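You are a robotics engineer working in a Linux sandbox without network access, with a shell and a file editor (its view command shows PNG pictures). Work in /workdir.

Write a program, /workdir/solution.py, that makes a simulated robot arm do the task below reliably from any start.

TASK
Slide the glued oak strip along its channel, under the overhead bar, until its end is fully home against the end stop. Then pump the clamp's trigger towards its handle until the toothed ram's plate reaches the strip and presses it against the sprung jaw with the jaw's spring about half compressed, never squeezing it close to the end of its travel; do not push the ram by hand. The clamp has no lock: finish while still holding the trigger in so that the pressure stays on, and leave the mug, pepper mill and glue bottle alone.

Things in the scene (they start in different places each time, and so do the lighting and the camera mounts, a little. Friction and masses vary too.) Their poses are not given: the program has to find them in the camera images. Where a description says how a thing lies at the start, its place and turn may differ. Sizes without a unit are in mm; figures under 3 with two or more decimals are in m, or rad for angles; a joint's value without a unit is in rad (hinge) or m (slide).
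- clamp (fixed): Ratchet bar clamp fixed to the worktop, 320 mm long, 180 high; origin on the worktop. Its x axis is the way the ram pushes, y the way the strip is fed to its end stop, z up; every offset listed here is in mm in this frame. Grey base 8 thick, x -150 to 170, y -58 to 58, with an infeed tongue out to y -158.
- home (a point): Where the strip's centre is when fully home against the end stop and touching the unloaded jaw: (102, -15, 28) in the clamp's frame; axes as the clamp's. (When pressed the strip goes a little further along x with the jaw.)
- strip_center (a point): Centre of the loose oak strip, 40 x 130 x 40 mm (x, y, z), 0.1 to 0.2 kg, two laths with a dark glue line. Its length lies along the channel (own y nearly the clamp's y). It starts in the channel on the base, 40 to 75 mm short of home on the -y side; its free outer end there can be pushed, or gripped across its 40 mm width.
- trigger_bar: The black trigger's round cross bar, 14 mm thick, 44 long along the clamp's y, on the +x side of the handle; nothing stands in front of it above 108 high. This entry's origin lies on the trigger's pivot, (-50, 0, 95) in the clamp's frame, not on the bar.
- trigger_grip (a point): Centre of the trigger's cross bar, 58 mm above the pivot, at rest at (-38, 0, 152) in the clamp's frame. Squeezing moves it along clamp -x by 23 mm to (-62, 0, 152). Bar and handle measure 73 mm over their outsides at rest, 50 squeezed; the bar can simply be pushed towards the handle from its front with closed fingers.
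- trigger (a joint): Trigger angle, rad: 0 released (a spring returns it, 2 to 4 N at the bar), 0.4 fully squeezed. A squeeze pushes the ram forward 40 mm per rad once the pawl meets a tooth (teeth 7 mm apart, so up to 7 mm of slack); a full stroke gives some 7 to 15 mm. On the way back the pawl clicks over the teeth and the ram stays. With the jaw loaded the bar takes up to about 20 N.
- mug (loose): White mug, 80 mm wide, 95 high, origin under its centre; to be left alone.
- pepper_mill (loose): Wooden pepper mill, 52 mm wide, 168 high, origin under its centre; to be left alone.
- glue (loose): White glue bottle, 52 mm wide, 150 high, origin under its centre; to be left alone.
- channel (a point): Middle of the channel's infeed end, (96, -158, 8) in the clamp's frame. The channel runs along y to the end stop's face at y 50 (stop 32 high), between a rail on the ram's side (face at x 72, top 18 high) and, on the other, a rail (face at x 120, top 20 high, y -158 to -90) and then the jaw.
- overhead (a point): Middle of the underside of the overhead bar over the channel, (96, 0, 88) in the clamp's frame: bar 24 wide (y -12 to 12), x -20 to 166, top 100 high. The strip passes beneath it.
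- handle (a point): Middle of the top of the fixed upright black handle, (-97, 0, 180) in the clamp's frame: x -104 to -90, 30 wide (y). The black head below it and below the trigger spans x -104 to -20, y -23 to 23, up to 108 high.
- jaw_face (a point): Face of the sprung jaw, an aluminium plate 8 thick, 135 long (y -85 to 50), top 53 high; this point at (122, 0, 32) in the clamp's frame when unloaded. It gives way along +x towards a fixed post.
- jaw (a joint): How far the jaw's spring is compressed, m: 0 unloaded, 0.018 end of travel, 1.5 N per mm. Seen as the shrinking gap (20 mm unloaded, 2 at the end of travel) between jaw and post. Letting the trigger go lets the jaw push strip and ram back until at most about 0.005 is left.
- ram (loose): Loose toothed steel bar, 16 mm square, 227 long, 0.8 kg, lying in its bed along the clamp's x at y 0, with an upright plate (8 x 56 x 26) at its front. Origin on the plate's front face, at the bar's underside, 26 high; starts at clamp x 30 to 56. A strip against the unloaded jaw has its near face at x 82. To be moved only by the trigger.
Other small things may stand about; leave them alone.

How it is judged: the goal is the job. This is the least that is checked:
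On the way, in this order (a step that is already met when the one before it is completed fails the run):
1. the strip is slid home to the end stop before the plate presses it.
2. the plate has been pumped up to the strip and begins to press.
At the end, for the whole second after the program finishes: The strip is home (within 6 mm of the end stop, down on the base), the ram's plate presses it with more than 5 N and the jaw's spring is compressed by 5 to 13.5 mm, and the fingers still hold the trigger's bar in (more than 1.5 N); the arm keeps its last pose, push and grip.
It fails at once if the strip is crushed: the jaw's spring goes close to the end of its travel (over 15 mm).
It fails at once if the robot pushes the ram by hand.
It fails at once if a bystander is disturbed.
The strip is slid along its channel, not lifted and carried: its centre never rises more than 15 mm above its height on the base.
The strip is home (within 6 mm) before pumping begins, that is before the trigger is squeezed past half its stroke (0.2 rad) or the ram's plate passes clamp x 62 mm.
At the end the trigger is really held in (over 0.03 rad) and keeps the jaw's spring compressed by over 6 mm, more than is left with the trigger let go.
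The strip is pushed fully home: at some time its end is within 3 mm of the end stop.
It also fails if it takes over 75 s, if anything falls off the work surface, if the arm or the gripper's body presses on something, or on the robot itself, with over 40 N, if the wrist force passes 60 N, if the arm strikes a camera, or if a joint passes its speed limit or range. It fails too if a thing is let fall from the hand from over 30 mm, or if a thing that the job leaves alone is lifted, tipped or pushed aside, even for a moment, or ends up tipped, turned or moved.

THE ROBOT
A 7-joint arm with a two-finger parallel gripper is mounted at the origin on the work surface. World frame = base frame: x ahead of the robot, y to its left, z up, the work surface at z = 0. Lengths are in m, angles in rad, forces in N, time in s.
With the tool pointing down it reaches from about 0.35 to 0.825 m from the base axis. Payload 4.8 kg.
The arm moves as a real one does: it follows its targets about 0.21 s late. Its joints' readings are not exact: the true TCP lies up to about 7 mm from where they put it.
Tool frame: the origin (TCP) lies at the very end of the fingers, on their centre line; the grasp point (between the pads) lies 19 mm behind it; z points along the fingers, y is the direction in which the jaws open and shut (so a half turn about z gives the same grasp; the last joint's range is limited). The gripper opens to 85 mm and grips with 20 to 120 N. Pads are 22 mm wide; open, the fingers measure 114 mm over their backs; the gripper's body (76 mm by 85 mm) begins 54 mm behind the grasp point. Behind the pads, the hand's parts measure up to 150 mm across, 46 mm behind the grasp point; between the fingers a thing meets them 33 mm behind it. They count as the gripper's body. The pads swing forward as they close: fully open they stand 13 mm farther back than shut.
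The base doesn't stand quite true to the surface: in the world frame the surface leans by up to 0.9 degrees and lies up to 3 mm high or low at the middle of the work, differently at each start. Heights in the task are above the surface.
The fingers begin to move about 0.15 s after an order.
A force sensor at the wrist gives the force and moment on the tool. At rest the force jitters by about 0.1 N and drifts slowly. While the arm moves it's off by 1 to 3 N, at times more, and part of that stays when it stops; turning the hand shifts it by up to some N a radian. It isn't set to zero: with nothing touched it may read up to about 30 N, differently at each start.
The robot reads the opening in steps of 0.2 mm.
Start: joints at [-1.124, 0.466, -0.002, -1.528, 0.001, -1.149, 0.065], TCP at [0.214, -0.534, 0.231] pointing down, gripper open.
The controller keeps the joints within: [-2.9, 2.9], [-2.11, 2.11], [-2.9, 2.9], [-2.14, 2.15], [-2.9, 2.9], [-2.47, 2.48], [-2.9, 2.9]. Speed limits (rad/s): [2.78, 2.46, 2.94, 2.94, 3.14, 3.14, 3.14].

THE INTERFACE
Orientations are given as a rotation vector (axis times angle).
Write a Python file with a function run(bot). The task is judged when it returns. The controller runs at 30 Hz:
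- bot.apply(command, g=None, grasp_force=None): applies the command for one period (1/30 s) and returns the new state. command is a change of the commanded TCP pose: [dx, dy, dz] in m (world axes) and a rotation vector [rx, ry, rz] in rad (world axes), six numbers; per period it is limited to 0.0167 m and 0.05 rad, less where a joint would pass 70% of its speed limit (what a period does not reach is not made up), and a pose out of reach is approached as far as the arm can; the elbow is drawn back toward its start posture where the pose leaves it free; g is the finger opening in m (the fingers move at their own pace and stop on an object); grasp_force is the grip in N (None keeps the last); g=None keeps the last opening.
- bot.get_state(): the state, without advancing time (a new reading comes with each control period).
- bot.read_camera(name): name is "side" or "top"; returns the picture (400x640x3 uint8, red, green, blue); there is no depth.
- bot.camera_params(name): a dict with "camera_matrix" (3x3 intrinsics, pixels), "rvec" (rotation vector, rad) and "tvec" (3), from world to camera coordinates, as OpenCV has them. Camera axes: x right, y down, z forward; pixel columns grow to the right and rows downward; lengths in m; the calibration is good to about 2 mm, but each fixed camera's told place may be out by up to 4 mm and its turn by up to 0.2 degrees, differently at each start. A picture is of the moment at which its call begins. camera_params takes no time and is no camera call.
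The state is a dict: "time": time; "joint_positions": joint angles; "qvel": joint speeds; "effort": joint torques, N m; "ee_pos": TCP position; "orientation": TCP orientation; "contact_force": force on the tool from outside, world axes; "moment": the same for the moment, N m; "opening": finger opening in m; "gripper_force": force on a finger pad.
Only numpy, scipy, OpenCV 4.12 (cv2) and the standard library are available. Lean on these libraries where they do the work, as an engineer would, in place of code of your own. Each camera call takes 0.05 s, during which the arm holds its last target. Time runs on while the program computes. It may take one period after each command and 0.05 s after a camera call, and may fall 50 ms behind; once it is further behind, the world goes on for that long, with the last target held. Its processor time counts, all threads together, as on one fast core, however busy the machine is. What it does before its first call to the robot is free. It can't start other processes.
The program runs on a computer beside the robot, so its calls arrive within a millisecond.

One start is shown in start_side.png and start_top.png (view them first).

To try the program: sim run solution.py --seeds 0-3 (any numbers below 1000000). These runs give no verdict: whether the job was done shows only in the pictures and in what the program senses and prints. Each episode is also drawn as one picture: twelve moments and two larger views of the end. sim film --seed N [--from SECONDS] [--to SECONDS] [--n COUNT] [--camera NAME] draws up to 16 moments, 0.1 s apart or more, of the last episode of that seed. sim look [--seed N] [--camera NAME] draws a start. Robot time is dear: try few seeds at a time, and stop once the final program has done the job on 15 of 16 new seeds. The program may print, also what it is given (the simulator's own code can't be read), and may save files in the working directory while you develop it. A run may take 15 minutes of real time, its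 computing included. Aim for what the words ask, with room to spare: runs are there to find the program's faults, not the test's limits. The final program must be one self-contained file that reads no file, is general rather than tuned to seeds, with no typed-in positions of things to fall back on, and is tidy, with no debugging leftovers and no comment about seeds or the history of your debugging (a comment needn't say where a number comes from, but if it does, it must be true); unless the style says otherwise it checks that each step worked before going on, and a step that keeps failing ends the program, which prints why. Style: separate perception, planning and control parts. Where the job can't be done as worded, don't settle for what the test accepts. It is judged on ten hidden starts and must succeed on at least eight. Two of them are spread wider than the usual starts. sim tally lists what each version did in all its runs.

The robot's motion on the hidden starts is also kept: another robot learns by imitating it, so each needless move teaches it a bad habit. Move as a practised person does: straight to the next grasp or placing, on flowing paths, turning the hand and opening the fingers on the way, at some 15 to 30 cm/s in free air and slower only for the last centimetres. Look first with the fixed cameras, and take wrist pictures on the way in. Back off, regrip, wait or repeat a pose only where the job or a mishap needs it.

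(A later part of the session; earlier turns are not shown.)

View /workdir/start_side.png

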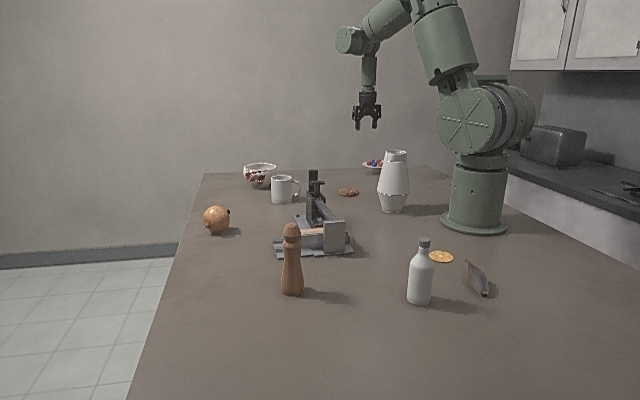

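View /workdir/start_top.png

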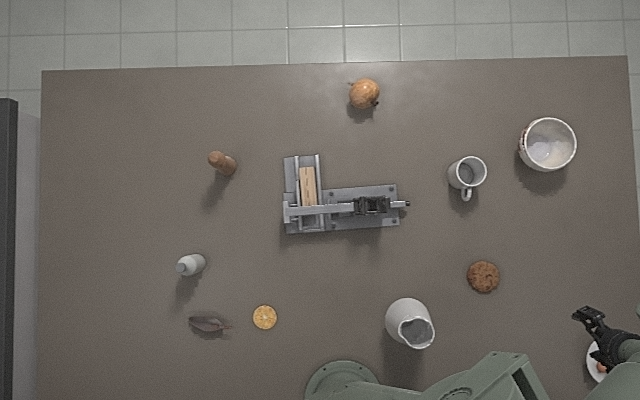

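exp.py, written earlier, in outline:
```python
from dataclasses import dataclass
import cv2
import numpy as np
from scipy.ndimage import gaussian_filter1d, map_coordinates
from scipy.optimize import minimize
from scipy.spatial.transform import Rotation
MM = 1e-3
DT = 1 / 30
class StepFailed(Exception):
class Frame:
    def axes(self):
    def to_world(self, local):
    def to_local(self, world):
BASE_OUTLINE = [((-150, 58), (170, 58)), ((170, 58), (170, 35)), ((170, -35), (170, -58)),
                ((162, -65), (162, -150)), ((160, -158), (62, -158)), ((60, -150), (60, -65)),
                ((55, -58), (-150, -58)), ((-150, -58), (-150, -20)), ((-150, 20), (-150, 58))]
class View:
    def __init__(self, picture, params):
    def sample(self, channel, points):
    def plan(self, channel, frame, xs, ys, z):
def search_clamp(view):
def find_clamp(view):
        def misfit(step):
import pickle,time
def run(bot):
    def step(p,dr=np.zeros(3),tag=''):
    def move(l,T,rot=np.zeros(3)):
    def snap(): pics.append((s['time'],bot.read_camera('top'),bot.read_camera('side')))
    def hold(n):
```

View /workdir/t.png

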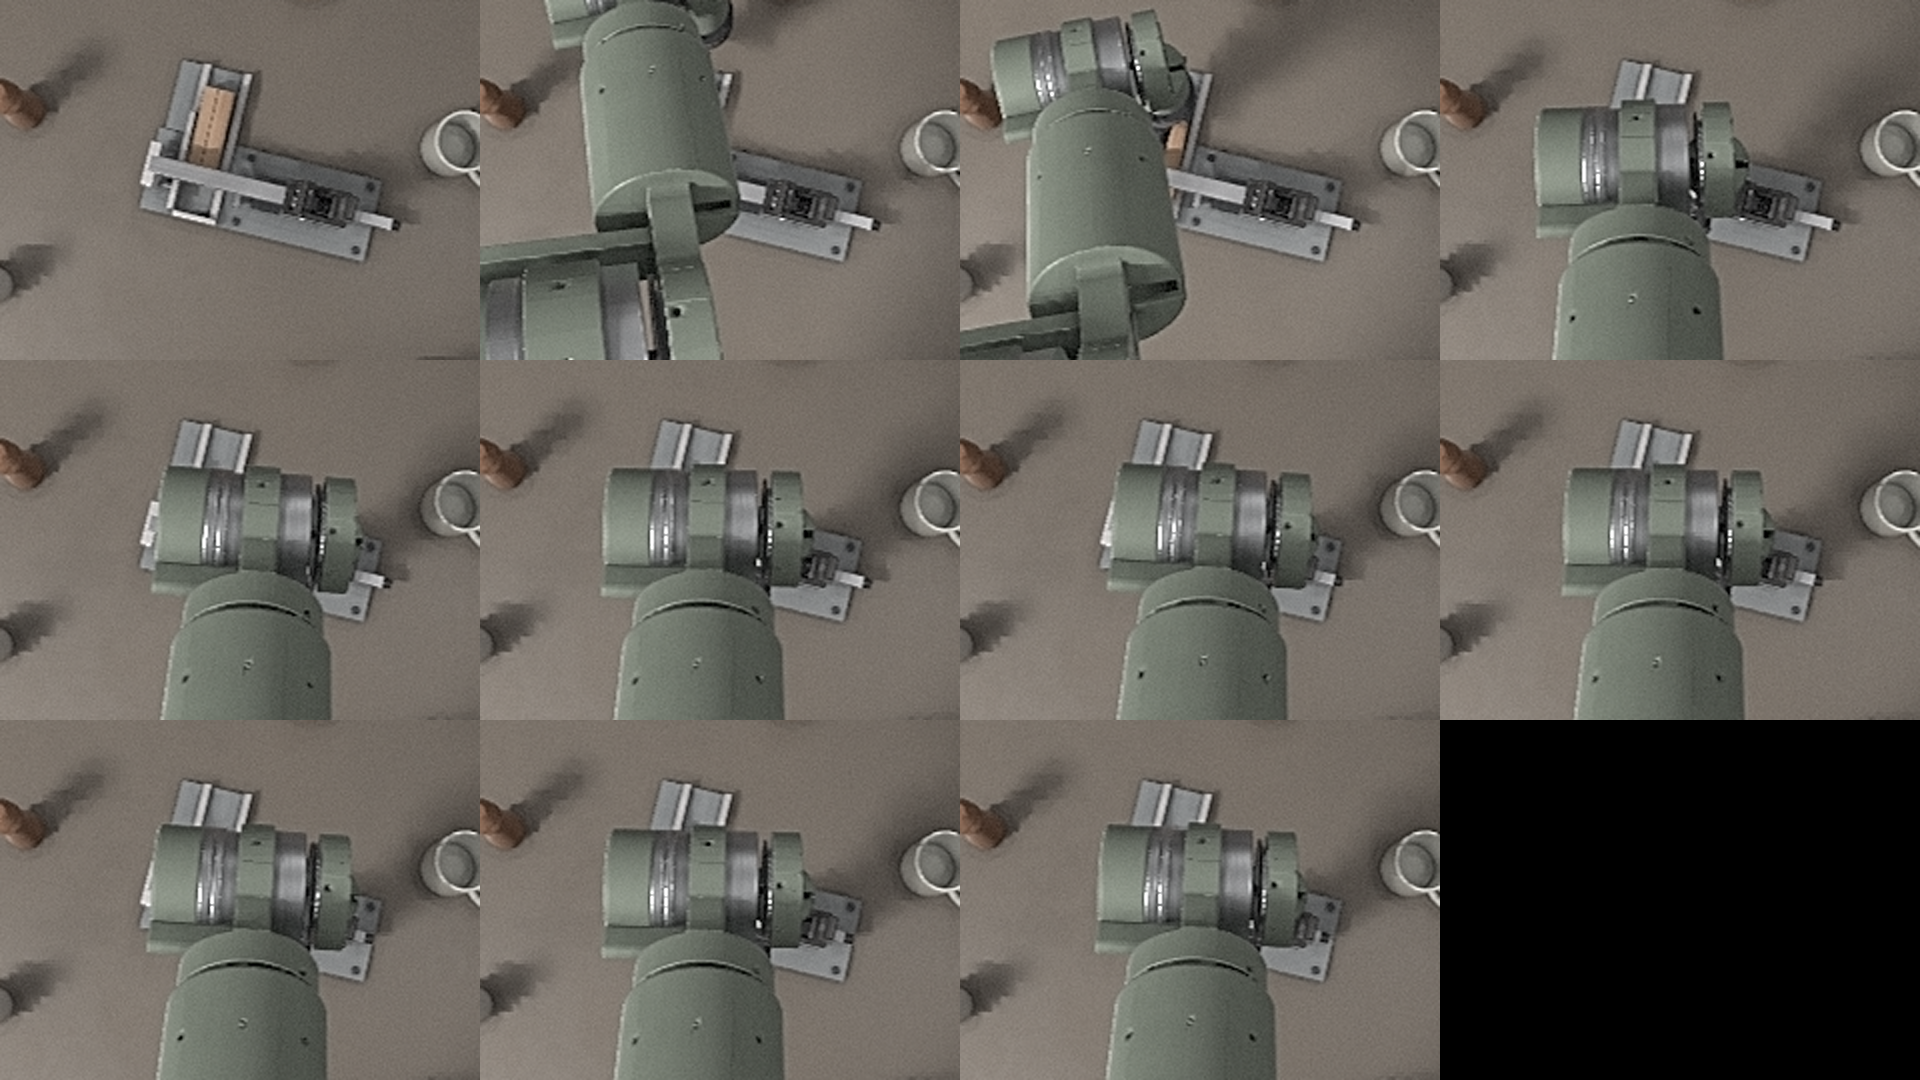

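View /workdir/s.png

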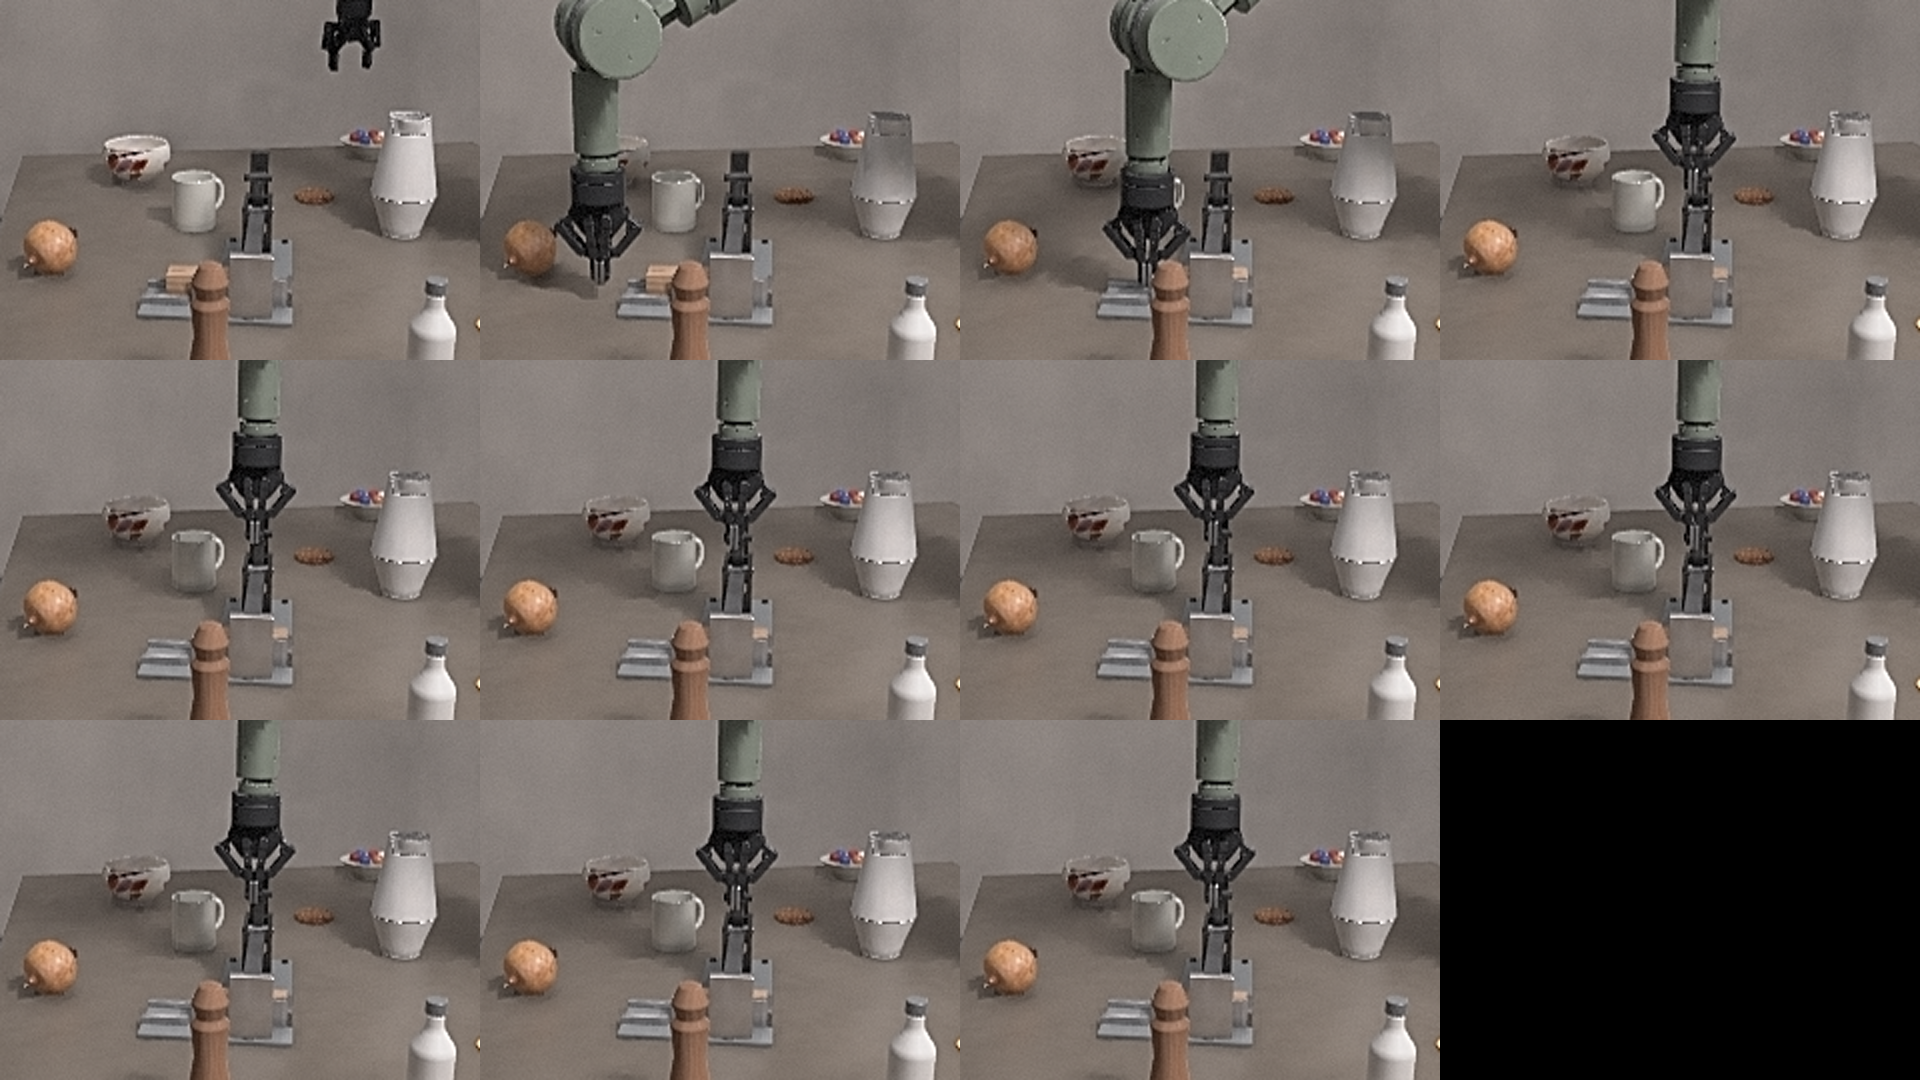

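```bash
cd /workdir; cat > b.py <<'E'
import pickle,numpy as np,cv2
from exp import *
L,pics,pt,ps,C=pickle.load(open('exp.pk','rb'));C=Frame(*C)
print(C, C.to_local(-cv2.Rodrigues(pt['rvec'])[0].T@pt['tvec']))
o=[]
xs=np.arange(-210,-100,.125)*MM
for t,a,b in pics:
    v=View(a,pt);p=v.plan(v.brightness,C,xs,np.arange(-5,5,.125)*MM,.042);o.append(p)
    pr=p.mean(0);g=np.gradient(gaussian_filter1d(pr,8));print(round(t,1),xs[g.argmax()]/MM, xs[g.argmax()]/MM+227)
cv2.imwrite('t.png',np.vstack(o))
print(L[-1,11:18],L[300,11:18],L[160,11:18])
E
python3 b.py
```

View /workdir/t.png

```text
Frame(x=np.float64(0.5314371602966842), y=np.float64(-0.01187397613125127), yaw=np.float64(1.326991291934438)) [0.00884109 0.06515342 1.2652979 ]
0.1 -172.25 54.75
5.4 -172.25 54.75
9.8 -172.25 54.75
12.4 -172.25 54.75
17.1 -160.25 66.75
18.2 -160.25 66.75
19.9 -147.875 79.125
21.0 -147.875 79.125
22.7 -134.875 92.125
23.8 -134.25 92.75
25.0 -129.125 97.875
[ 0.02188982  0.4959177  -0.06178893 -1.75332129  0.03777749 -0.89441836
  1.75337765] [ 0.11808761  0.82502634  0.05070412 -1.45410207 -0.04837929 -0.8601026
  1.99968824] [ 0.02951228  0.96039593  0.1414074  -1.16340877 -0.13678366 -1.02565909
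  1.99724702]
[ WARN:0@0.960] global loadsave.cpp:1063 imwrite_ Unsupported depth image for selected encoder is fallbacked to CV_8U.
```

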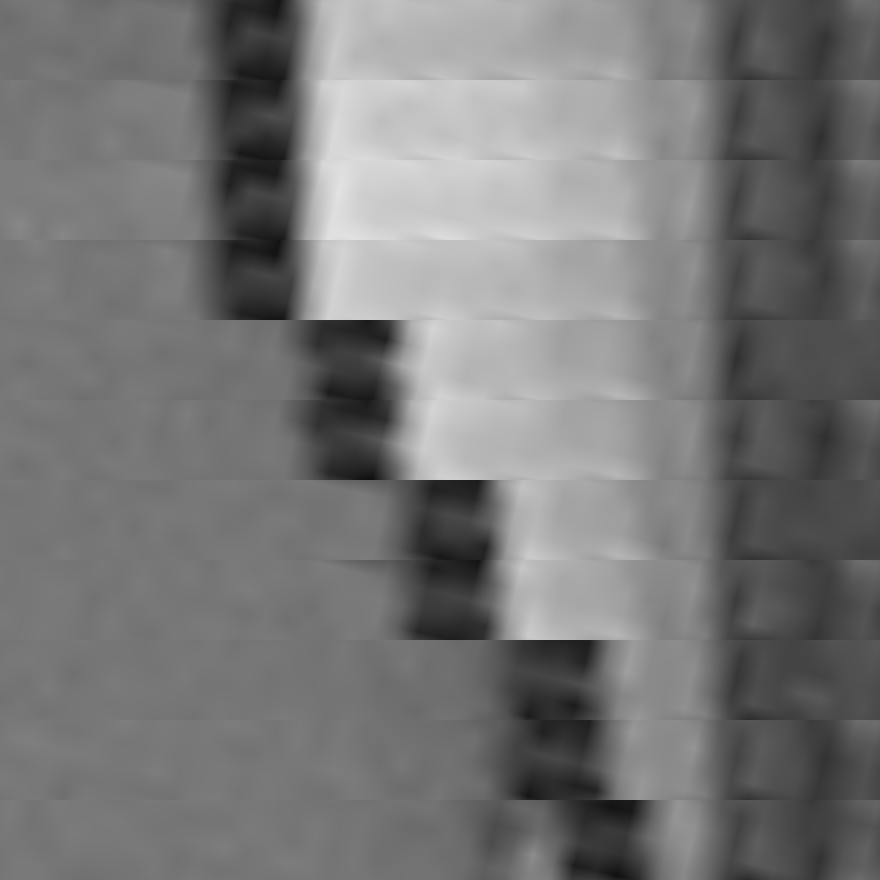

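```bash
cd /workdir; cat > c.py <<'E'
import pickle,numpy as np,cv2,glob
from exp import *
L,pics,pt,ps,C=pickle.load(open('exp.pk','rb'));C=Frame(*C)
P=C.to_world(L[:,4:7]);q=L[:,11:18];m=abs(q[:,2])<.07
r=np.hypot(P[:,0],P[:,1])[m];z=P[m,2];q=q[m]
A=np.vstack([np.c_[np.sin(q[:,1]),np.sin(q[:,1]-q[:,3]),0*r],np.c_[np.cos(q[:,1]),np.cos(q[:,1]-q[:,3]),0*r+1]])
x=np.linalg.lstsq(A,np.r_[r,z],rcond=None)[0];print(x,np.std(A@x-np.r_[r,z]),np.sqrt(x[0]**2+x[1]**2+2*x[0]*x[1]*np.cos(2.14)))
D=[pickle.load(open(f,'rb')) for f in sorted(glob.glob('data/c*.pkl'))]
o=[]
for d in D:
    v=View(d['top'][0],d['top_p']);C=find_clamp(v)
    cam=-cv2.Rodrigues(d['top_p']['rvec'])[0].T@d['top_p']['tvec']
    xs=np.arange(-210,-140,.25)*MM;pr=v.plan(v.brightness,C,xs,np.arange(-5,5.1,1)*MM,.042).mean(0);g=np.gradient(gaussian_filter1d(pr,4))
    xs2=np.arange(120,500,4)*MM;ys=np.arange(-350,0,4)*MM;w=v.plan(v.warmth,C,xs2,ys,.08);j,i=np.nonzero(w>np.median(w)+.25)
    print(np.round(cam,3),np.round(C.to_local(cam),3),'ram',xs[g.argmax()]/MM+217,'mill',round(np.median(xs2[i])/MM),round(np.median(ys[j])/MM))
    xs=np.arange(50,160,.25)*MM
    ys=np.arange(-170,60,.5)*MM
    o.append(np.dstack([v.plan(d['top'][0][...,c].astype(np.float32),C,xs[::2],ys,.05) for c in(2,1,0)]))
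cv2.imwrite('t.png',np.vstack([np.hstack(o[:8]),np.hstack(o[8:])]).astype(np.uint8))
E
python3 c.py
```

View /workdir/t.png

```text
[ 0.48965235  0.381838   -0.05119616] 0.0035784387812321378 0.428978704409795
[0.471 0.034 1.286] [-0.072  0.056  1.286] ram 45.25 mill 168 -210
[0.459 0.028 1.286] [0.127 0.043 1.286] ram 51.5 mill 428 -190
[0.47  0.012 1.265] [0.009 0.065 1.265] ram 44.5 mill 360 -38
[0.461 0.037 1.288] [-0.004  0.055  1.288] ram 37.25 mill 352 -102
[0.464 0.029 1.276] [0.017 0.04  1.276] ram 33.0 mill 380 -90
[0.467 0.023 1.293] [ 0.045 -0.016  1.293] ram 54.25 mill 356 -178
[0.506 0.015 1.281] [ 0.047 -0.034  1.281] ram 48.5 mill 436 -138
[0.443 0.009 1.269] [-0.031  0.046  1.269] ram 50.5 mill 328 -118
[0.476 0.039 1.289] [0.027 0.027 1.289] ram 31.5 mill 304 -234
[0.493 0.044 1.28 ] [-0.033 -0.028  1.28 ] ram 33.75 mill 200 -270
[0.504 0.018 1.297] [ 0.185 -0.047  1.297] ram 44.0 mill 472 -162
[0.454 0.032 1.292] [ 0.013 -0.008  1.292] ram 56.25 mill 404 -86
[0.462 0.049 1.279] [0.064 0.083 1.279] ram 54.0 mill 336 -130
[0.477 0.038 1.281] [ 0.018 -0.016  1.281] ram 43.5 mill 332 -296
[0.5   0.025 1.291] [-0.061  0.014  1.291] ram 54.5 mill 304 -90
[0.457 0.023 1.286] [-0.1   -0.005  1.286] ram 43.0 mill 260 -138
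```

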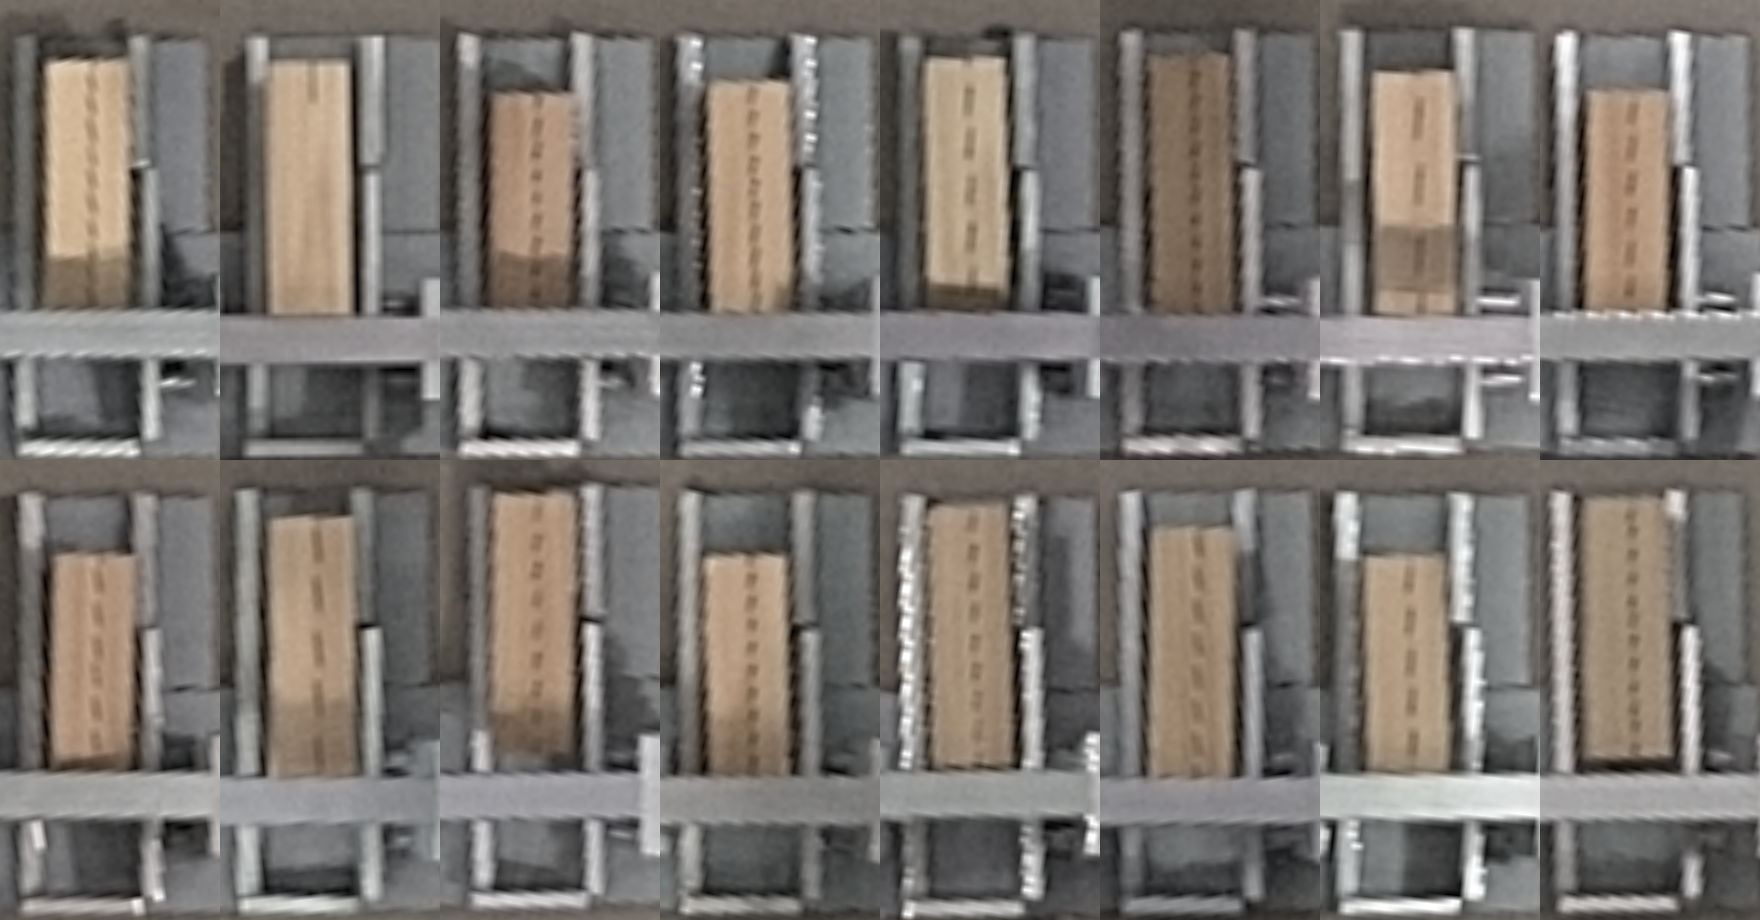

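```bash
cd /workdir; cat > solution.py <<'E'
"""Slide the oak strip home in the ratchet bar clamp, then pump the trigger and hold it in.

Both strip and trigger are pushed with closed fingers. Perception finds the clamp, the strip and
the pepper mill in the top camera's pictures, planning turns them into hand paths, control follows
the paths and feels for contact, and the last part ties the steps together.
Lengths are in m. Planning and control work in the clamp's frame.
"""
from collections import deque
from dataclasses import dataclass

import cv2
import numpy as np
from scipy.ndimage import map_coordinates
from scipy.optimize import minimize
from scipy.spatial.transform import Rotation, Slerp

MM = 1e-3
DT = 1 / 30
X, Y, Z = np.eye(3)

# The clamp, in its own frame.
STRIP_TOP = 48 * MM
STRIP_END_HOME = -80 * MM       # y of the strip's free end when the other is on the end stop
JAW_FACE = 122 * MM             # x of the unloaded jaw
BAR_FRONT = -31 * MM            # x of the front of the trigger's bar at rest
STROKE = 23.5 * MM              # travel of the bar
RAM_PER_BAR = 40 / 58           # ram travel per bar travel
# Straight pieces of the base's outline in mm, with the worktop on their left.
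BASE_OUTLINE = [((-150, 58), (170, 58)), ((170, 58), (170, 35)), ((170, -35), (170, -58)),
                ((162, -65), (162, -150)), ((160, -158), (62, -158)), ((60, -150), (60, -65)),
                ((55, -58), (-150, -58)), ((-150, -58), (-150, -20)), ((-150, 20), (-150, 58))]
MILL_RADIUS, MILL_HEIGHT = 26 * MM, 168 * MM

# The robot.
LAG = 0.21                      # s that the hand follows its target late
FINGER_HALF_WIDTH = 11 * MM     # of the closed fingertips, either way
POSE_DOUBT = 13 * MM            # how far cameras and joint readings together may be out
WRIST_HEIGHT = 0.40             # from the fingertips back to the wrist joint
WRIST_MIN_RADIUS = 0.40         # closest the wrist comes to the base axis above the trigger

# The job.
COMPRESSION_GOAL = 9 * MM
COMPRESSION_OK = (7.5 * MM, 12 * MM)
HOME_TOLERANCE = 2.5 * MM
MAX_PUSHES, MAX_STROKES = 3, 10


class StepFailed(Exception):
    """A step did not work and cannot be put right."""


@dataclass
class Frame:
    """An upright frame on the work surface."""
    x: float
    y: float
    yaw: float

    @property
    def axes(self):
        c, s = np.cos(self.yaw), np.sin(self.yaw)
        return np.array([[c, s, 0], [-s, c, 0], [0, 0, 1]])

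    def to_world(self, local):
        return np.asarray(local) @ self.axes + [self.x, self.y, 0]

    def to_local(self, world):
        return (np.asarray(world) - [self.x, self.y, 0]) @ self.axes.T


# ------------------------------------------------------------------------------ perception

class View:
    """A picture from the top camera, as two measures of red against blue.

    The clamp is colder in colour than the worktop and wood is warmer. Warmth, the log of the
    ratio, hardly changes with light and shade; chroma, the difference, places an edge truly
    however bright the two sides are.
    """

    def __init__(self, bot):
        red, _, blue = cv2.split(bot.read_camera("top").astype(np.float32) + 4)
        self.warmth = np.log(red / blue)
        self.chroma = red - blue
        params = bot.camera_params("top")
        turn = cv2.Rodrigues(params["rvec"])[0]
        self.projection = params["camera_matrix"] @ np.column_stack([turn, params["tvec"]])
        self.eye = -turn.T @ params["tvec"]

    def sample(self, channel, points):
        """The channel's values where the world points appear."""
        u, v, w = np.moveaxis(points @ self.projection[:, :3].T + self.projection[:, 3], -1, 0)
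        return map_coordinates(channel, [v / w, u / w], order=1, mode="nearest")

    def plan(self, channel, frame, xs, ys, z):
        """The channel on a level grid in the frame: one row per y, one column per x."""
        x, y = np.meshgrid(xs, ys)
        return self.sample(channel, frame.to_world(np.dstack([x, y, np.full_like(x, z)])))


def search_clamp(view):
    """Rough clamp frame, by matching its plan over the whole worktop and at every turn."""
    cell, half, middle_y = 8 * MM, 25, -40 * MM
    xs, ys = np.arange(0.0, 1.05, cell), np.arange(-0.7, 0.7, cell)
    plan = view.plan(cv2.GaussianBlur(view.warmth, (0, 0), 1.2), Frame(0, 0, 0), xs, ys, 20 * MM)
    plan = np.clip(plan - np.median(plan), -0.2, 0.2)
    gx, gy = np.meshgrid(*[np.arange(-half, half + 1) * cell] * 2)
    grid = np.dstack([gx, gy, np.zeros_like(gx)])
    best_score, best = -1, None
    for yaw in np.radians(np.arange(0, 360, 6)):
        x, y, _ = np.moveaxis(Frame(0, 0, yaw).to_local(grid) + middle_y * Y, -1, 0) / MM
        template = np.zeros(x.shape, np.float32)
        template[(x > -150) & (x < 170) & (abs(y) < 58)] = -1        # base
        template[(x > 60) & (x < 162) & (y > -158) & (y < 0)] = -1   # infeed tongue
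        template[(x > 77) & (x < 117) & (y > -138) & (y < -15)] = 1  # strip
        match = cv2.matchTemplate(plan, template, cv2.TM_CCOEFF_NORMED)
        _, score, _, (i, j) = cv2.minMaxLoc(match)
        if score > best_score:
            origin = Frame(xs[i + half], ys[j + half], yaw).to_world(-middle_y * Y)
            best_score, best = score, Frame(origin[0], origin[1], yaw)
    if best_score < 0.5:
        raise StepFailed(f"no clamp in the top picture (best match {best_score:.2f})")
    return best


def find_clamp(view):
    """The clamp's frame, refined until the base's outline lies on the step in warmth."""
    points, normals = [], []
    for start, end in np.array(BASE_OUTLINE) * MM:
        length = np.linalg.norm(end - start)
        along = (end - start) / length
        for s in np.arange(5 * MM, length - 3 * MM, 4 * MM):
            points.append([*(start + s * along), 8 * MM])
            normals.append([-along[1], along[0], 0])
    points, normals = np.array(points), np.array(normals)

    rough = search_clamp(view)
    pose, unit = np.array([rough.x, rough.y, rough.yaw]), np.array([MM, MM, 0.006])
    for blur, reach in ((2.0, 5 * MM), (0.8, 2 * MM)):
        warmth = cv2.GaussianBlur(view.warmth, (0, 0), blur)
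        pairs = np.array([points + reach * normals, points - reach * normals])

        def misfit(step):
            outside, inside = view.sample(warmth, Frame(*(pose + step * unit)).to_world(pairs))
            return np.mean(inside - outside)

        simplex = np.vstack([np.zeros(3), 2 * np.eye(3)])
        fit = minimize(misfit, np.zeros(3), method="Nelder-Mead",
                       options={"initial_simplex": simplex, "xatol": 0.05})
        pose = pose + fit.x * unit
    return Frame(*pose)


def oak_edge(places, warmth, chroma):
    """Where a line of samples last leaves the oak, or None if it shows no such edge."""
    side = round(6 * MM / abs(places[1] - places[0]))
    oak = np.flatnonzero(warmth > max(warmth.max() - 0.2, warmth.min() + 0.25))
    if len(oak) < 3 * side or oak[-1] + 1.5 * side > len(places) - 1:
        return None
    near = slice(oak[-1] - side, oak[-1] + side + 1)
    level = (chroma[near.start] + chroma[near.stop - 1]) / 2
    return places[near][0] + np.mean(chroma[near] > level) * (places[near][-1] - places[near][0])


def find_strip_end(view, clamp):
    """y of the strip's free end."""
    xs, ys = np.arange(88, 107, 2) * MM, np.arange(-35, -185, -0.25) * MM
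    warmth, chroma = (view.plan(c, clamp, xs, ys, STRIP_TOP).mean(axis=1)
                      for c in (view.warmth, view.chroma))
    end = oak_edge(ys, warmth, chroma)
    if end is None:
        raise StepFailed("the strip's free end is not to be seen in the channel")
    return end


def find_compression(view, clamp):
    """How far the strip's far side has pushed the jaw back; negative while short of the jaw."""
    xs, ys = np.arange(75, 155, 0.25) * MM, np.arange(-74, -34, 2) * MM
    warmth, chroma = (view.plan(c, clamp, xs, ys, STRIP_TOP).reshape(5, 4, -1).mean(axis=1)
                      for c in (view.warmth, view.chroma))
    edges = [oak_edge(xs, w, c) for w, c in zip(warmth, chroma)]
    edges = [edge for edge in edges if edge is not None]
    if len(edges) < 2:
        raise StepFailed("the strip is not to be seen at the jaw")
    return np.median(edges) - JAW_FACE


def find_mills(view, clamp):
    """Places (x, y) of wood-coloured things round the infeed that may be the pepper mill."""
    cell = 4 * MM
    xs, ys = np.arange(-0.1, 0.35, cell), np.arange(-0.4, 0, cell)
    plan = view.plan(view.warmth, clamp, xs, ys, MILL_HEIGHT / 2)
    warm = plan > np.median(plan) + 0.2
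    warm[np.ix_(ys > -165 * MM, (xs > 60 * MM) & (xs < 130 * MM))] = False   # the strip
    _, _, stats, centres = cv2.connectedComponentsWithStats(warm.astype(np.uint8))
    large = stats[1:, cv2.CC_STAT_AREA] * cell ** 2 > MILL_RADIUS ** 2
    return centres[1:][large] * cell + [xs[0], ys[0]]


# -------------------------------------------------------------------------------- planning

ACCELERATION = 0.7
TRAVEL_SPEED, PUSH_SPEED, PUMP_SPEED, TOUCH_SPEED = 0.28, 0.09, 0.05, 0.015
PUSH_X, PUSH_Z = 95 * MM, 30 * MM               # the fingertips' line along the channel
BAR_Z = 131 * MM                                # fingertip height on meeting the trigger's bar
SQUEEZE = np.array([-1, 0, 0.14])               # rising lets the bar roll on the fingers
# Corners of the closed hand above the fingertips in the tool frame: knuckles, then body.
HAND_HULL = np.array([(sx * x, y * sy, -z) for sx in (-1, 1) for sy in np.linspace(-1, 1, 7)
                      for x, y, z in ((20, 64, 60), (20, 64, 90), (38, 43, 73), (38, 43, 105),
                                      (38, 43, 140))]) * MM


@dataclass
class Waypoint:
    """A corner of a path, the speed on the leg to it and how far before it the curve begins."""
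    place: np.ndarray
    speed: float
    blend: float = 0.0


def hand_turn(back):
    """Orientation with the wrist in the direction back and the jaws shut along the clamp's y."""
    z = -back / np.linalg.norm(back)
    y = Y - (Y @ z) * z
    y /= np.linalg.norm(y)
    return Rotation.from_matrix(np.column_stack([np.cross(y, z), y, z]))


def round_corners(start, waypoints):
    """The path as closely spaced points, each with its speed limit."""
    points, limits = [start], [waypoints[0].speed]

    def add(curve, speed):
        points.extend(curve[1:])
        limits.extend([speed] * (len(curve) - 1))

    u = np.linspace(0, 1, 60)[:, None]
    for here, following in zip(waypoints, waypoints[1:] + [None]):
        if following is None or here.blend == 0:
            add(np.linspace(points[-1], here.place, len(u)), here.speed)
            continue
        before, after = points[-1] - here.place, following.place - here.place
        before = before * min(0.95, here.blend / np.linalg.norm(before))
        after = after * min(0.85, here.blend / np.linalg.norm(after))
        add(np.linspace(points[-1], here.place + before, len(u)), here.speed)
        add(here.place + (1 - u) ** 2 * before + u ** 2 * after, max(here.speed, following.speed))
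    return np.array(points), np.array(limits)


def plan_path(start, start_turn, waypoints, end_turn, turn_span, end_speed):
    """Places and orientations, one per period, along the rounded path within the limits.

    The hand turns between the two fractions of the path's length given by turn_span.
    """
    points, speed = round_corners(start, waypoints)
    steps = np.linalg.norm(np.diff(points, axis=0), axis=1)
    heading = np.diff(points, axis=0) / steps[:, None]
    bend = 2 * np.linalg.norm(np.diff(heading, axis=0), axis=1) / (steps[1:] + steps[:-1])
    speed[1:-1] = np.minimum(speed[1:-1], np.sqrt(ACCELERATION / (bend + 1e-9)))
    speed[0], speed[-1] = 0, end_speed
    for i, step in enumerate(steps):
        speed[i + 1] = min(speed[i + 1], np.sqrt(speed[i] ** 2 + 2 * ACCELERATION * step))
    for i, step in reversed(list(enumerate(steps))):
        speed[i] = min(speed[i], np.sqrt(speed[i + 1] ** 2 + 2 * ACCELERATION * step))

    distance = np.r_[0, np.cumsum(steps)]
    times = np.r_[0, np.cumsum(2 * steps / (speed[1:] + speed[:-1]))]
    ticks = np.arange(DT, times[-1] + DT, DT)
    places = np.column_stack([np.interp(ticks, times, axis) for axis in points.T])
    turn_times = np.interp(np.array(turn_span) * distance[-1], distance, times)
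    u = np.interp(ticks, turn_times, [0, 1])
    turns = Slerp([0, 1], Rotation.concatenate([start_turn, end_turn]))(u * u * (3 - 2 * u))
    return places, turns


def choose_push_turn(entry, mills):
    """Upright for the push if there is room, else leaning away from the pepper mill."""
    line = np.linspace(entry, [PUSH_X, STRIP_END_HOME, PUSH_Z], 12)

    def clearance(turn):
        hull = (line[:, None] + turn.apply(HAND_HULL)).reshape(-1, 3)
        hull = hull[hull[:, 2] < MILL_HEIGHT + POSE_DOUBT, :2]
        return min((np.linalg.norm(hull - mill, axis=1).min() - MILL_RADIUS for mill in mills),
                   default=np.inf)

    turns = [hand_turn(Z - np.tan(lean) * X) for lean in np.radians(np.arange(0, 36, 5))]
    return max(turns, key=lambda turn: min(clearance(turn), 2.5 * POSE_DOUBT))


def plan_push(start, start_turn, strip_end, mills):
    """Over to the infeed, down behind the strip and along the channel until past home."""
    entry = np.array([PUSH_X, strip_end - FINGER_HALF_WIDTH - POSE_DOUBT - 12 * MM, PUSH_Z])
    home = np.array([PUSH_X, STRIP_END_HOME - FINGER_HALF_WIDTH, PUSH_Z])
    turn = choose_push_turn(entry, mills)
    wrist_side = turn.apply(-Z)
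    above = entry + wrist_side * (start[2] + 10 * MM - PUSH_Z) / wrist_side[2]
    waypoints = [Waypoint(above, TRAVEL_SPEED, blend=0.22),
                 Waypoint(entry, 0.15, blend=14 * MM),
                 Waypoint(home - 10 * MM * Y, PUSH_SPEED),
                 Waypoint(home + 1.5 * POSE_DOUBT * Y, TOUCH_SPEED)]
    return plan_path(start, start_turn, waypoints, turn, (0, 0.7), 0)


def choose_pump_turn(clamp, eye):
    """A lean that takes the wrist out of the top camera's line of sight to the jaw."""
    tip = np.array([BAR_FRONT, 0, BAR_Z])
    wrist = clamp.to_world(tip + WRIST_HEIGHT * (Z - 0.14 * X))
    watched = clamp.to_world([JAW_FACE, -35 * MM, STRIP_TOP])
    sight = watched + (eye - watched) * (wrist[2] - watched[2]) / (eye[2] - watched[2])
    outward = wrist[:2] / np.linalg.norm(wrist[:2])
    radius = min(outward @ wrist[:2], outward @ sight[:2] - 85 * MM)
    wrist[:2] = outward * max(radius, WRIST_MIN_RADIUS)
    return hand_turn(clamp.to_local(wrist) - tip)


def plan_to_trigger(start, start_turn, hand, turn):
    """Off the strip's end, up over the overhead bar and into line in front of the trigger."""
    clear = np.array([start[0], hand[1] - 12 * MM, start[2]])
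    front = np.array([BAR_FRONT + FINGER_HALF_WIDTH + POSE_DOUBT, 0, BAR_Z])
    waypoints = [Waypoint(clear, PUSH_SPEED, blend=10 * MM),
                 Waypoint(np.r_[clear[:2], BAR_Z + 12 * MM], 0.2, blend=70 * MM),
                 Waypoint(front + 22 * MM * X, 0.2, blend=25 * MM),
                 Waypoint(front, PUMP_SPEED)]
    return plan_path(start, start_turn, waypoints, turn, (0.15, 0.85), PUMP_SPEED)


# --------------------------------------------------------------------------------- control

class Arm:
    """Moves the closed hand in the clamp's frame and watches the wrist force."""
    GRIP = 60           # N, keeps the closed fingers stiff
    MAX_LOAD = 40       # N at the wrist at which any move is given up
    SERVO_GAIN = 6      # 1/s

    def __init__(self, bot, clamp):
        self.bot, self.clamp = bot, clamp
        self.state = bot.get_state()
        self.target = self.place
        self.turn = Rotation.from_matrix(clamp.axes) * Rotation.from_rotvec(self.state["orientation"])
        self.velocity = np.zeros(3)
        self.targets = deque([(self.state["time"], self.target)], maxlen=15)
        self.forces = deque([self.force], maxlen=12)
        self.free_force = self.force

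    @property
    def place(self):
        return self.clamp.to_local(self.state["ee_pos"])

    @property
    def force(self):
        return self.clamp.axes @ self.state["contact_force"]

    @property
    def load(self):
        """Force on the hand, over what the sensor read in free air."""
        return self.force - self.free_force

    @property
    def force_jump(self):
        """Force on the hand, over what the sensor read a moment ago."""
        return self.force - np.median(self.forces, axis=0)

    @property
    def coming_place(self):
        """Where the hand will be once it has caught up with the targets already sent."""
        times, targets = zip(*self.targets)
        late = [np.interp(self.state["time"] - LAG, times, axis) for axis in np.transpose(targets)]
        return self.place + self.target - late

    def tare(self):
        self.free_force = np.median(self.forces, axis=0)

    def look(self):
        """A top picture and the hand's place in it."""
        place = self.place
        return View(self.bot), place

    def step(self, target, turn=None):
        turn = self.turn if turn is None else turn
        shift, twist = target - self.target, (turn * self.turn.inv()).as_rotvec()
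        self.state = self.bot.apply(np.r_[shift @ self.clamp.axes, twist @ self.clamp.axes],
                                    g=0.0, grasp_force=self.GRIP)
        self.target, self.turn, self.velocity = target, turn, shift / DT
        self.targets.append((self.state["time"], target))
        self.forces.append(self.force)

    def check_load(self):
        if np.linalg.norm(self.load) > self.MAX_LOAD:
            load = np.linalg.norm(self.load)
            self.step(self.place)
            raise StepFailed(f"the hand met {load:.0f} N of unexpected resistance")

    def follow(self, path, until=lambda: False):
        """Follow the path; True if the condition cut it short."""
        for place, turn in zip(*path):
            self.step(place, turn)
            self.check_load()
            if until():
                return True
        return False

    def stroke_towards(self, x, speed):
        """One period along the trigger's stroke, easing the hand in to the given x."""
        wanted = np.clip(self.SERVO_GAIN * (x - self.coming_place[0]), -speed, speed)
        change = np.clip(wanted - self.velocity[0], -ACCELERATION * DT, ACCELERATION * DT)
        self.step(self.target - SQUEEZE * (self.velocity[0] + change) * DT)
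        self.check_load()

    def periods(self, seconds, what):
        """Counts periods, and gives up on the step when its time is out."""
        yield from range(round(seconds / DT))
        raise StepFailed(f"{what} took more than {seconds} s")


# --------------------------------------------------------------------------------- the job

def slide_strip_home(arm, first_view):
    """Push the strip to the end stop; ends in front of the trigger, the strip seen to be home."""
    clamp = arm.clamp
    mills = find_mills(first_view, clamp)
    strip_end = find_strip_end(first_view, clamp)
    pump_turn = choose_pump_turn(clamp, first_view.eye)

    def stopped():
        x, y, z = arm.place
        near_home = y > STRIP_END_HOME - FINGER_HALF_WIDTH - 1.3 * POSE_DOUBT
        return z < STRIP_TOP and (near_home and arm.force_jump[1] < -4 or arm.load[1] < -15)

    for _ in range(MAX_PUSHES):
        arm.follow(plan_push(arm.target, arm.turn, strip_end, mills), until=stopped)
        arm.follow(plan_to_trigger(arm.target, arm.turn, arm.place, pump_turn))
        strip_end = find_strip_end(arm.look()[0], clamp)
        if strip_end > STRIP_END_HOME - HOME_TOLERANCE:
            return
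    raise StepFailed(f"the strip stays {(STRIP_END_HOME - strip_end) / MM:.0f} mm short of home")


def first_squeeze(arm):
    """Squeeze the trigger to its stop, the plate still short of the strip; the hand's x there."""
    expected = BAR_FRONT + FINGER_HALF_WIDTH - STROKE
    arm.tare()
    for _ in arm.periods(6, "the first squeeze"):
        near_stop = arm.coming_place[0] < expected + POSE_DOUBT - 3 * MM
        arm.stroke_towards(expected - 2 * POSE_DOUBT, TOUCH_SPEED if near_stop else PUMP_SPEED)
        if arm.load[0] > 10 and arm.force_jump[0] > 4:
            return arm.place[0]
        if arm.place[0] < expected - 1.7 * POSE_DOUBT:
            raise StepFailed("the fingers did not meet the trigger's stop")


def release(arm, stop):
    """Let the trigger all the way back, so that the pawl takes new teeth."""
    for _ in arm.periods(4, "letting the trigger back"):
        arm.stroke_towards(stop + STROKE + 3 * MM, 1.5 * PUMP_SPEED)
        if arm.place[0] > stop + STROKE - 2 * MM:
            return


def squeeze(arm, stop):
    """Squeeze until the spring is half compressed (True) or the stroke is used up (False).

    The plate is never beyond the strip, so each picture of the strip tells how much further the
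    bar may safely go. A new one is taken whenever the hand nears that limit.
    """
    seen_at, limit, compression = np.inf, np.inf, -np.inf
    for _ in arm.periods(8, "a squeeze"):
        x = arm.place[0]
        goal = max(limit, stop)
        if limit > stop and x < seen_at - 4 * MM and arm.coming_place[0] < limit + 9 * MM:
            view, (seen_at, _, _) = arm.look()
            compression = find_compression(view, arm.clamp)
            limit = seen_at - (COMPRESSION_GOAL - compression) / RAM_PER_BAR
        elif x < goal + 1.2 * MM:
            view, (seen_at, _, _) = arm.look()
            compression = find_compression(view, arm.clamp)
            limit = seen_at - (COMPRESSION_GOAL - compression) / RAM_PER_BAR
            if compression > COMPRESSION_OK[0]:
                return True
            if x < stop + 1.2 * MM:
                return False
        arm.stroke_towards(max(limit, stop), PUMP_SPEED)


def confirm_hold(arm):
    """Let the hand come to rest, then check the spring and the push on the trigger."""
    for _ in range(round(1.5 * LAG / DT)):
        arm.step(arm.target)
    compression = find_compression(arm.look()[0], arm.clamp)
    if not COMPRESSION_OK[0] - MM < compression < COMPRESSION_OK[1]:
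        raise StepFailed(f"the spring settled at {compression / MM:.1f} mm")
    if arm.load[0] < 5:
        raise StepFailed("the fingers are not holding the trigger")
    print(f"Holding the trigger with {arm.load[0]:.0f} N; "
          f"the spring is compressed by {compression / MM:.1f} mm.")


def pump_and_hold(arm):
    stop = first_squeeze(arm)
    for _ in range(MAX_STROKES):
        release(arm, stop)
        if squeeze(arm, stop):
            return confirm_hold(arm)
    raise StepFailed("pumping does not bring the plate up to the strip")


def run(bot):
    try:
        view = View(bot)
        arm = Arm(bot, find_clamp(view))
        slide_strip_home(arm, view)
        pump_and_hold(arm)
    except StepFailed as reason:
        print(f"Stopped: {reason}.")
E
cat > tail.txt <<'E'

# ---- development logging
import pickle as _pk, time as _t
_run=run
class _B:
    def __init__(s,b): s.b=b;s.log=[];s.pics=[];s.cmd=b.get_state()['ee_pos'].copy()
    def __getattr__(s,n): return getattr(s.b,n)
    def apply(s,c,**k):
        st=s.b.apply(c,**k);s.cmd=s.cmd+c[:3];s.log.append(np.r_[st['time'],s.cmd,st['ee_pos'],st['contact_force'],st['joint_positions']]);return st
    def read_camera(s,n):
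        st=s.b.get_state();i=s.b.read_camera(n);s.pics.append((st['time'],st['ee_pos'],i));return i
def _wrap(n,f):
    def g(*a):
        r=f(*a);_ev.append((n,round(_b.get_state()['time'],2),np.round(np.array(r,float)*(1 if n=='squeeze' else 1e3),1).tolist()));return r
    return g
_ev=[]
for _n in('find_strip_end','find_compression','first_squeeze','squeeze','find_mills'): globals()[_n]=_wrap(_n,globals()[_n])
def run(bot):
    global _b
    _b=_B(bot);_run(_b);T=bot.get_state()['time']
    for _ in range(30):_b.apply(np.zeros(6))
    _b.read_camera('top')
    _pk.dump((np.array(_b.log),_b.pics,bot.camera_params('top'),_ev,T),open('logs/r%d.pk'%_t.time_ns(),'wb'))
    print(bot.camera_params('top')['tvec'])
E
cat > off.py <<'E'
import pickle,glob,numpy as np
from solution import *
class B:
    def __init__(s,i,p):s.i=i;s.p=p
    def read_camera(s,n):return s.i
    def camera_params(s,n):return s.p
if __name__=='__main__':
  for f in sorted(glob.glob('data/c*.pkl')):
    d=pickle.load(open(f,'rb'));v=View(B(d['top'][0],d['top_p']));C=find_clamp(v)
    e=find_strip_end(v,C);m=find_mills(v,C)
    R=Rotation.from_matrix(C.axes)*Rotation.from_rotvec(d['s']['orientation'])
    P,T=plan_push(C.to_local(d['s']['ee_pos']),R,e,m);pt=choose_pump_turn(C,v.eye)
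    P2,T2=plan_to_trigger(P[-40],T[-1],P[-42],pt)
    print('%.1f %.1f'%(e/MM,find_compression(v,C)/MM),np.round(m/MM),len(P)/30,len(P2)/30,np.round(T[-1].apply(-Z),2),np.round(pt.apply(-Z),2),np.round(np.degrees((T[-1]*R.inv()).magnitude())))
  print(np.round(P[::5]/MM),np.round(P2[::3]/MM))
E
mkdir -p logs; python3 off.py
```

```text
-140.9 -4.3 [[ 168. -208.]] 6.833333333333333 1.6 [-0.34  0.    0.94] [-0.09  0.25  0.96] 22.0
Traceback (most recent call last):
  File "/workdir/off.py", line 14, in <module>
    print('%.1f %.1f'%(e/MM,find_compression(v,C)/MM),np.round(m/MM),len(P)/30,len(P2)/30,np.round(T[-1].apply(-Z),2),np.round(pt.apply(-Z),2),np.round(np.degrees((T[-1]*R.inv()).magnitude())))
                            ~~~~~~~~~~~~~~~~^^^^^
  File "/workdir/solution.py", line 184, in find_compression
    raise StepFailed("the strip is not to be seen at the jaw")
solution.StepFailed: the strip is not to be seen at the jaw
```

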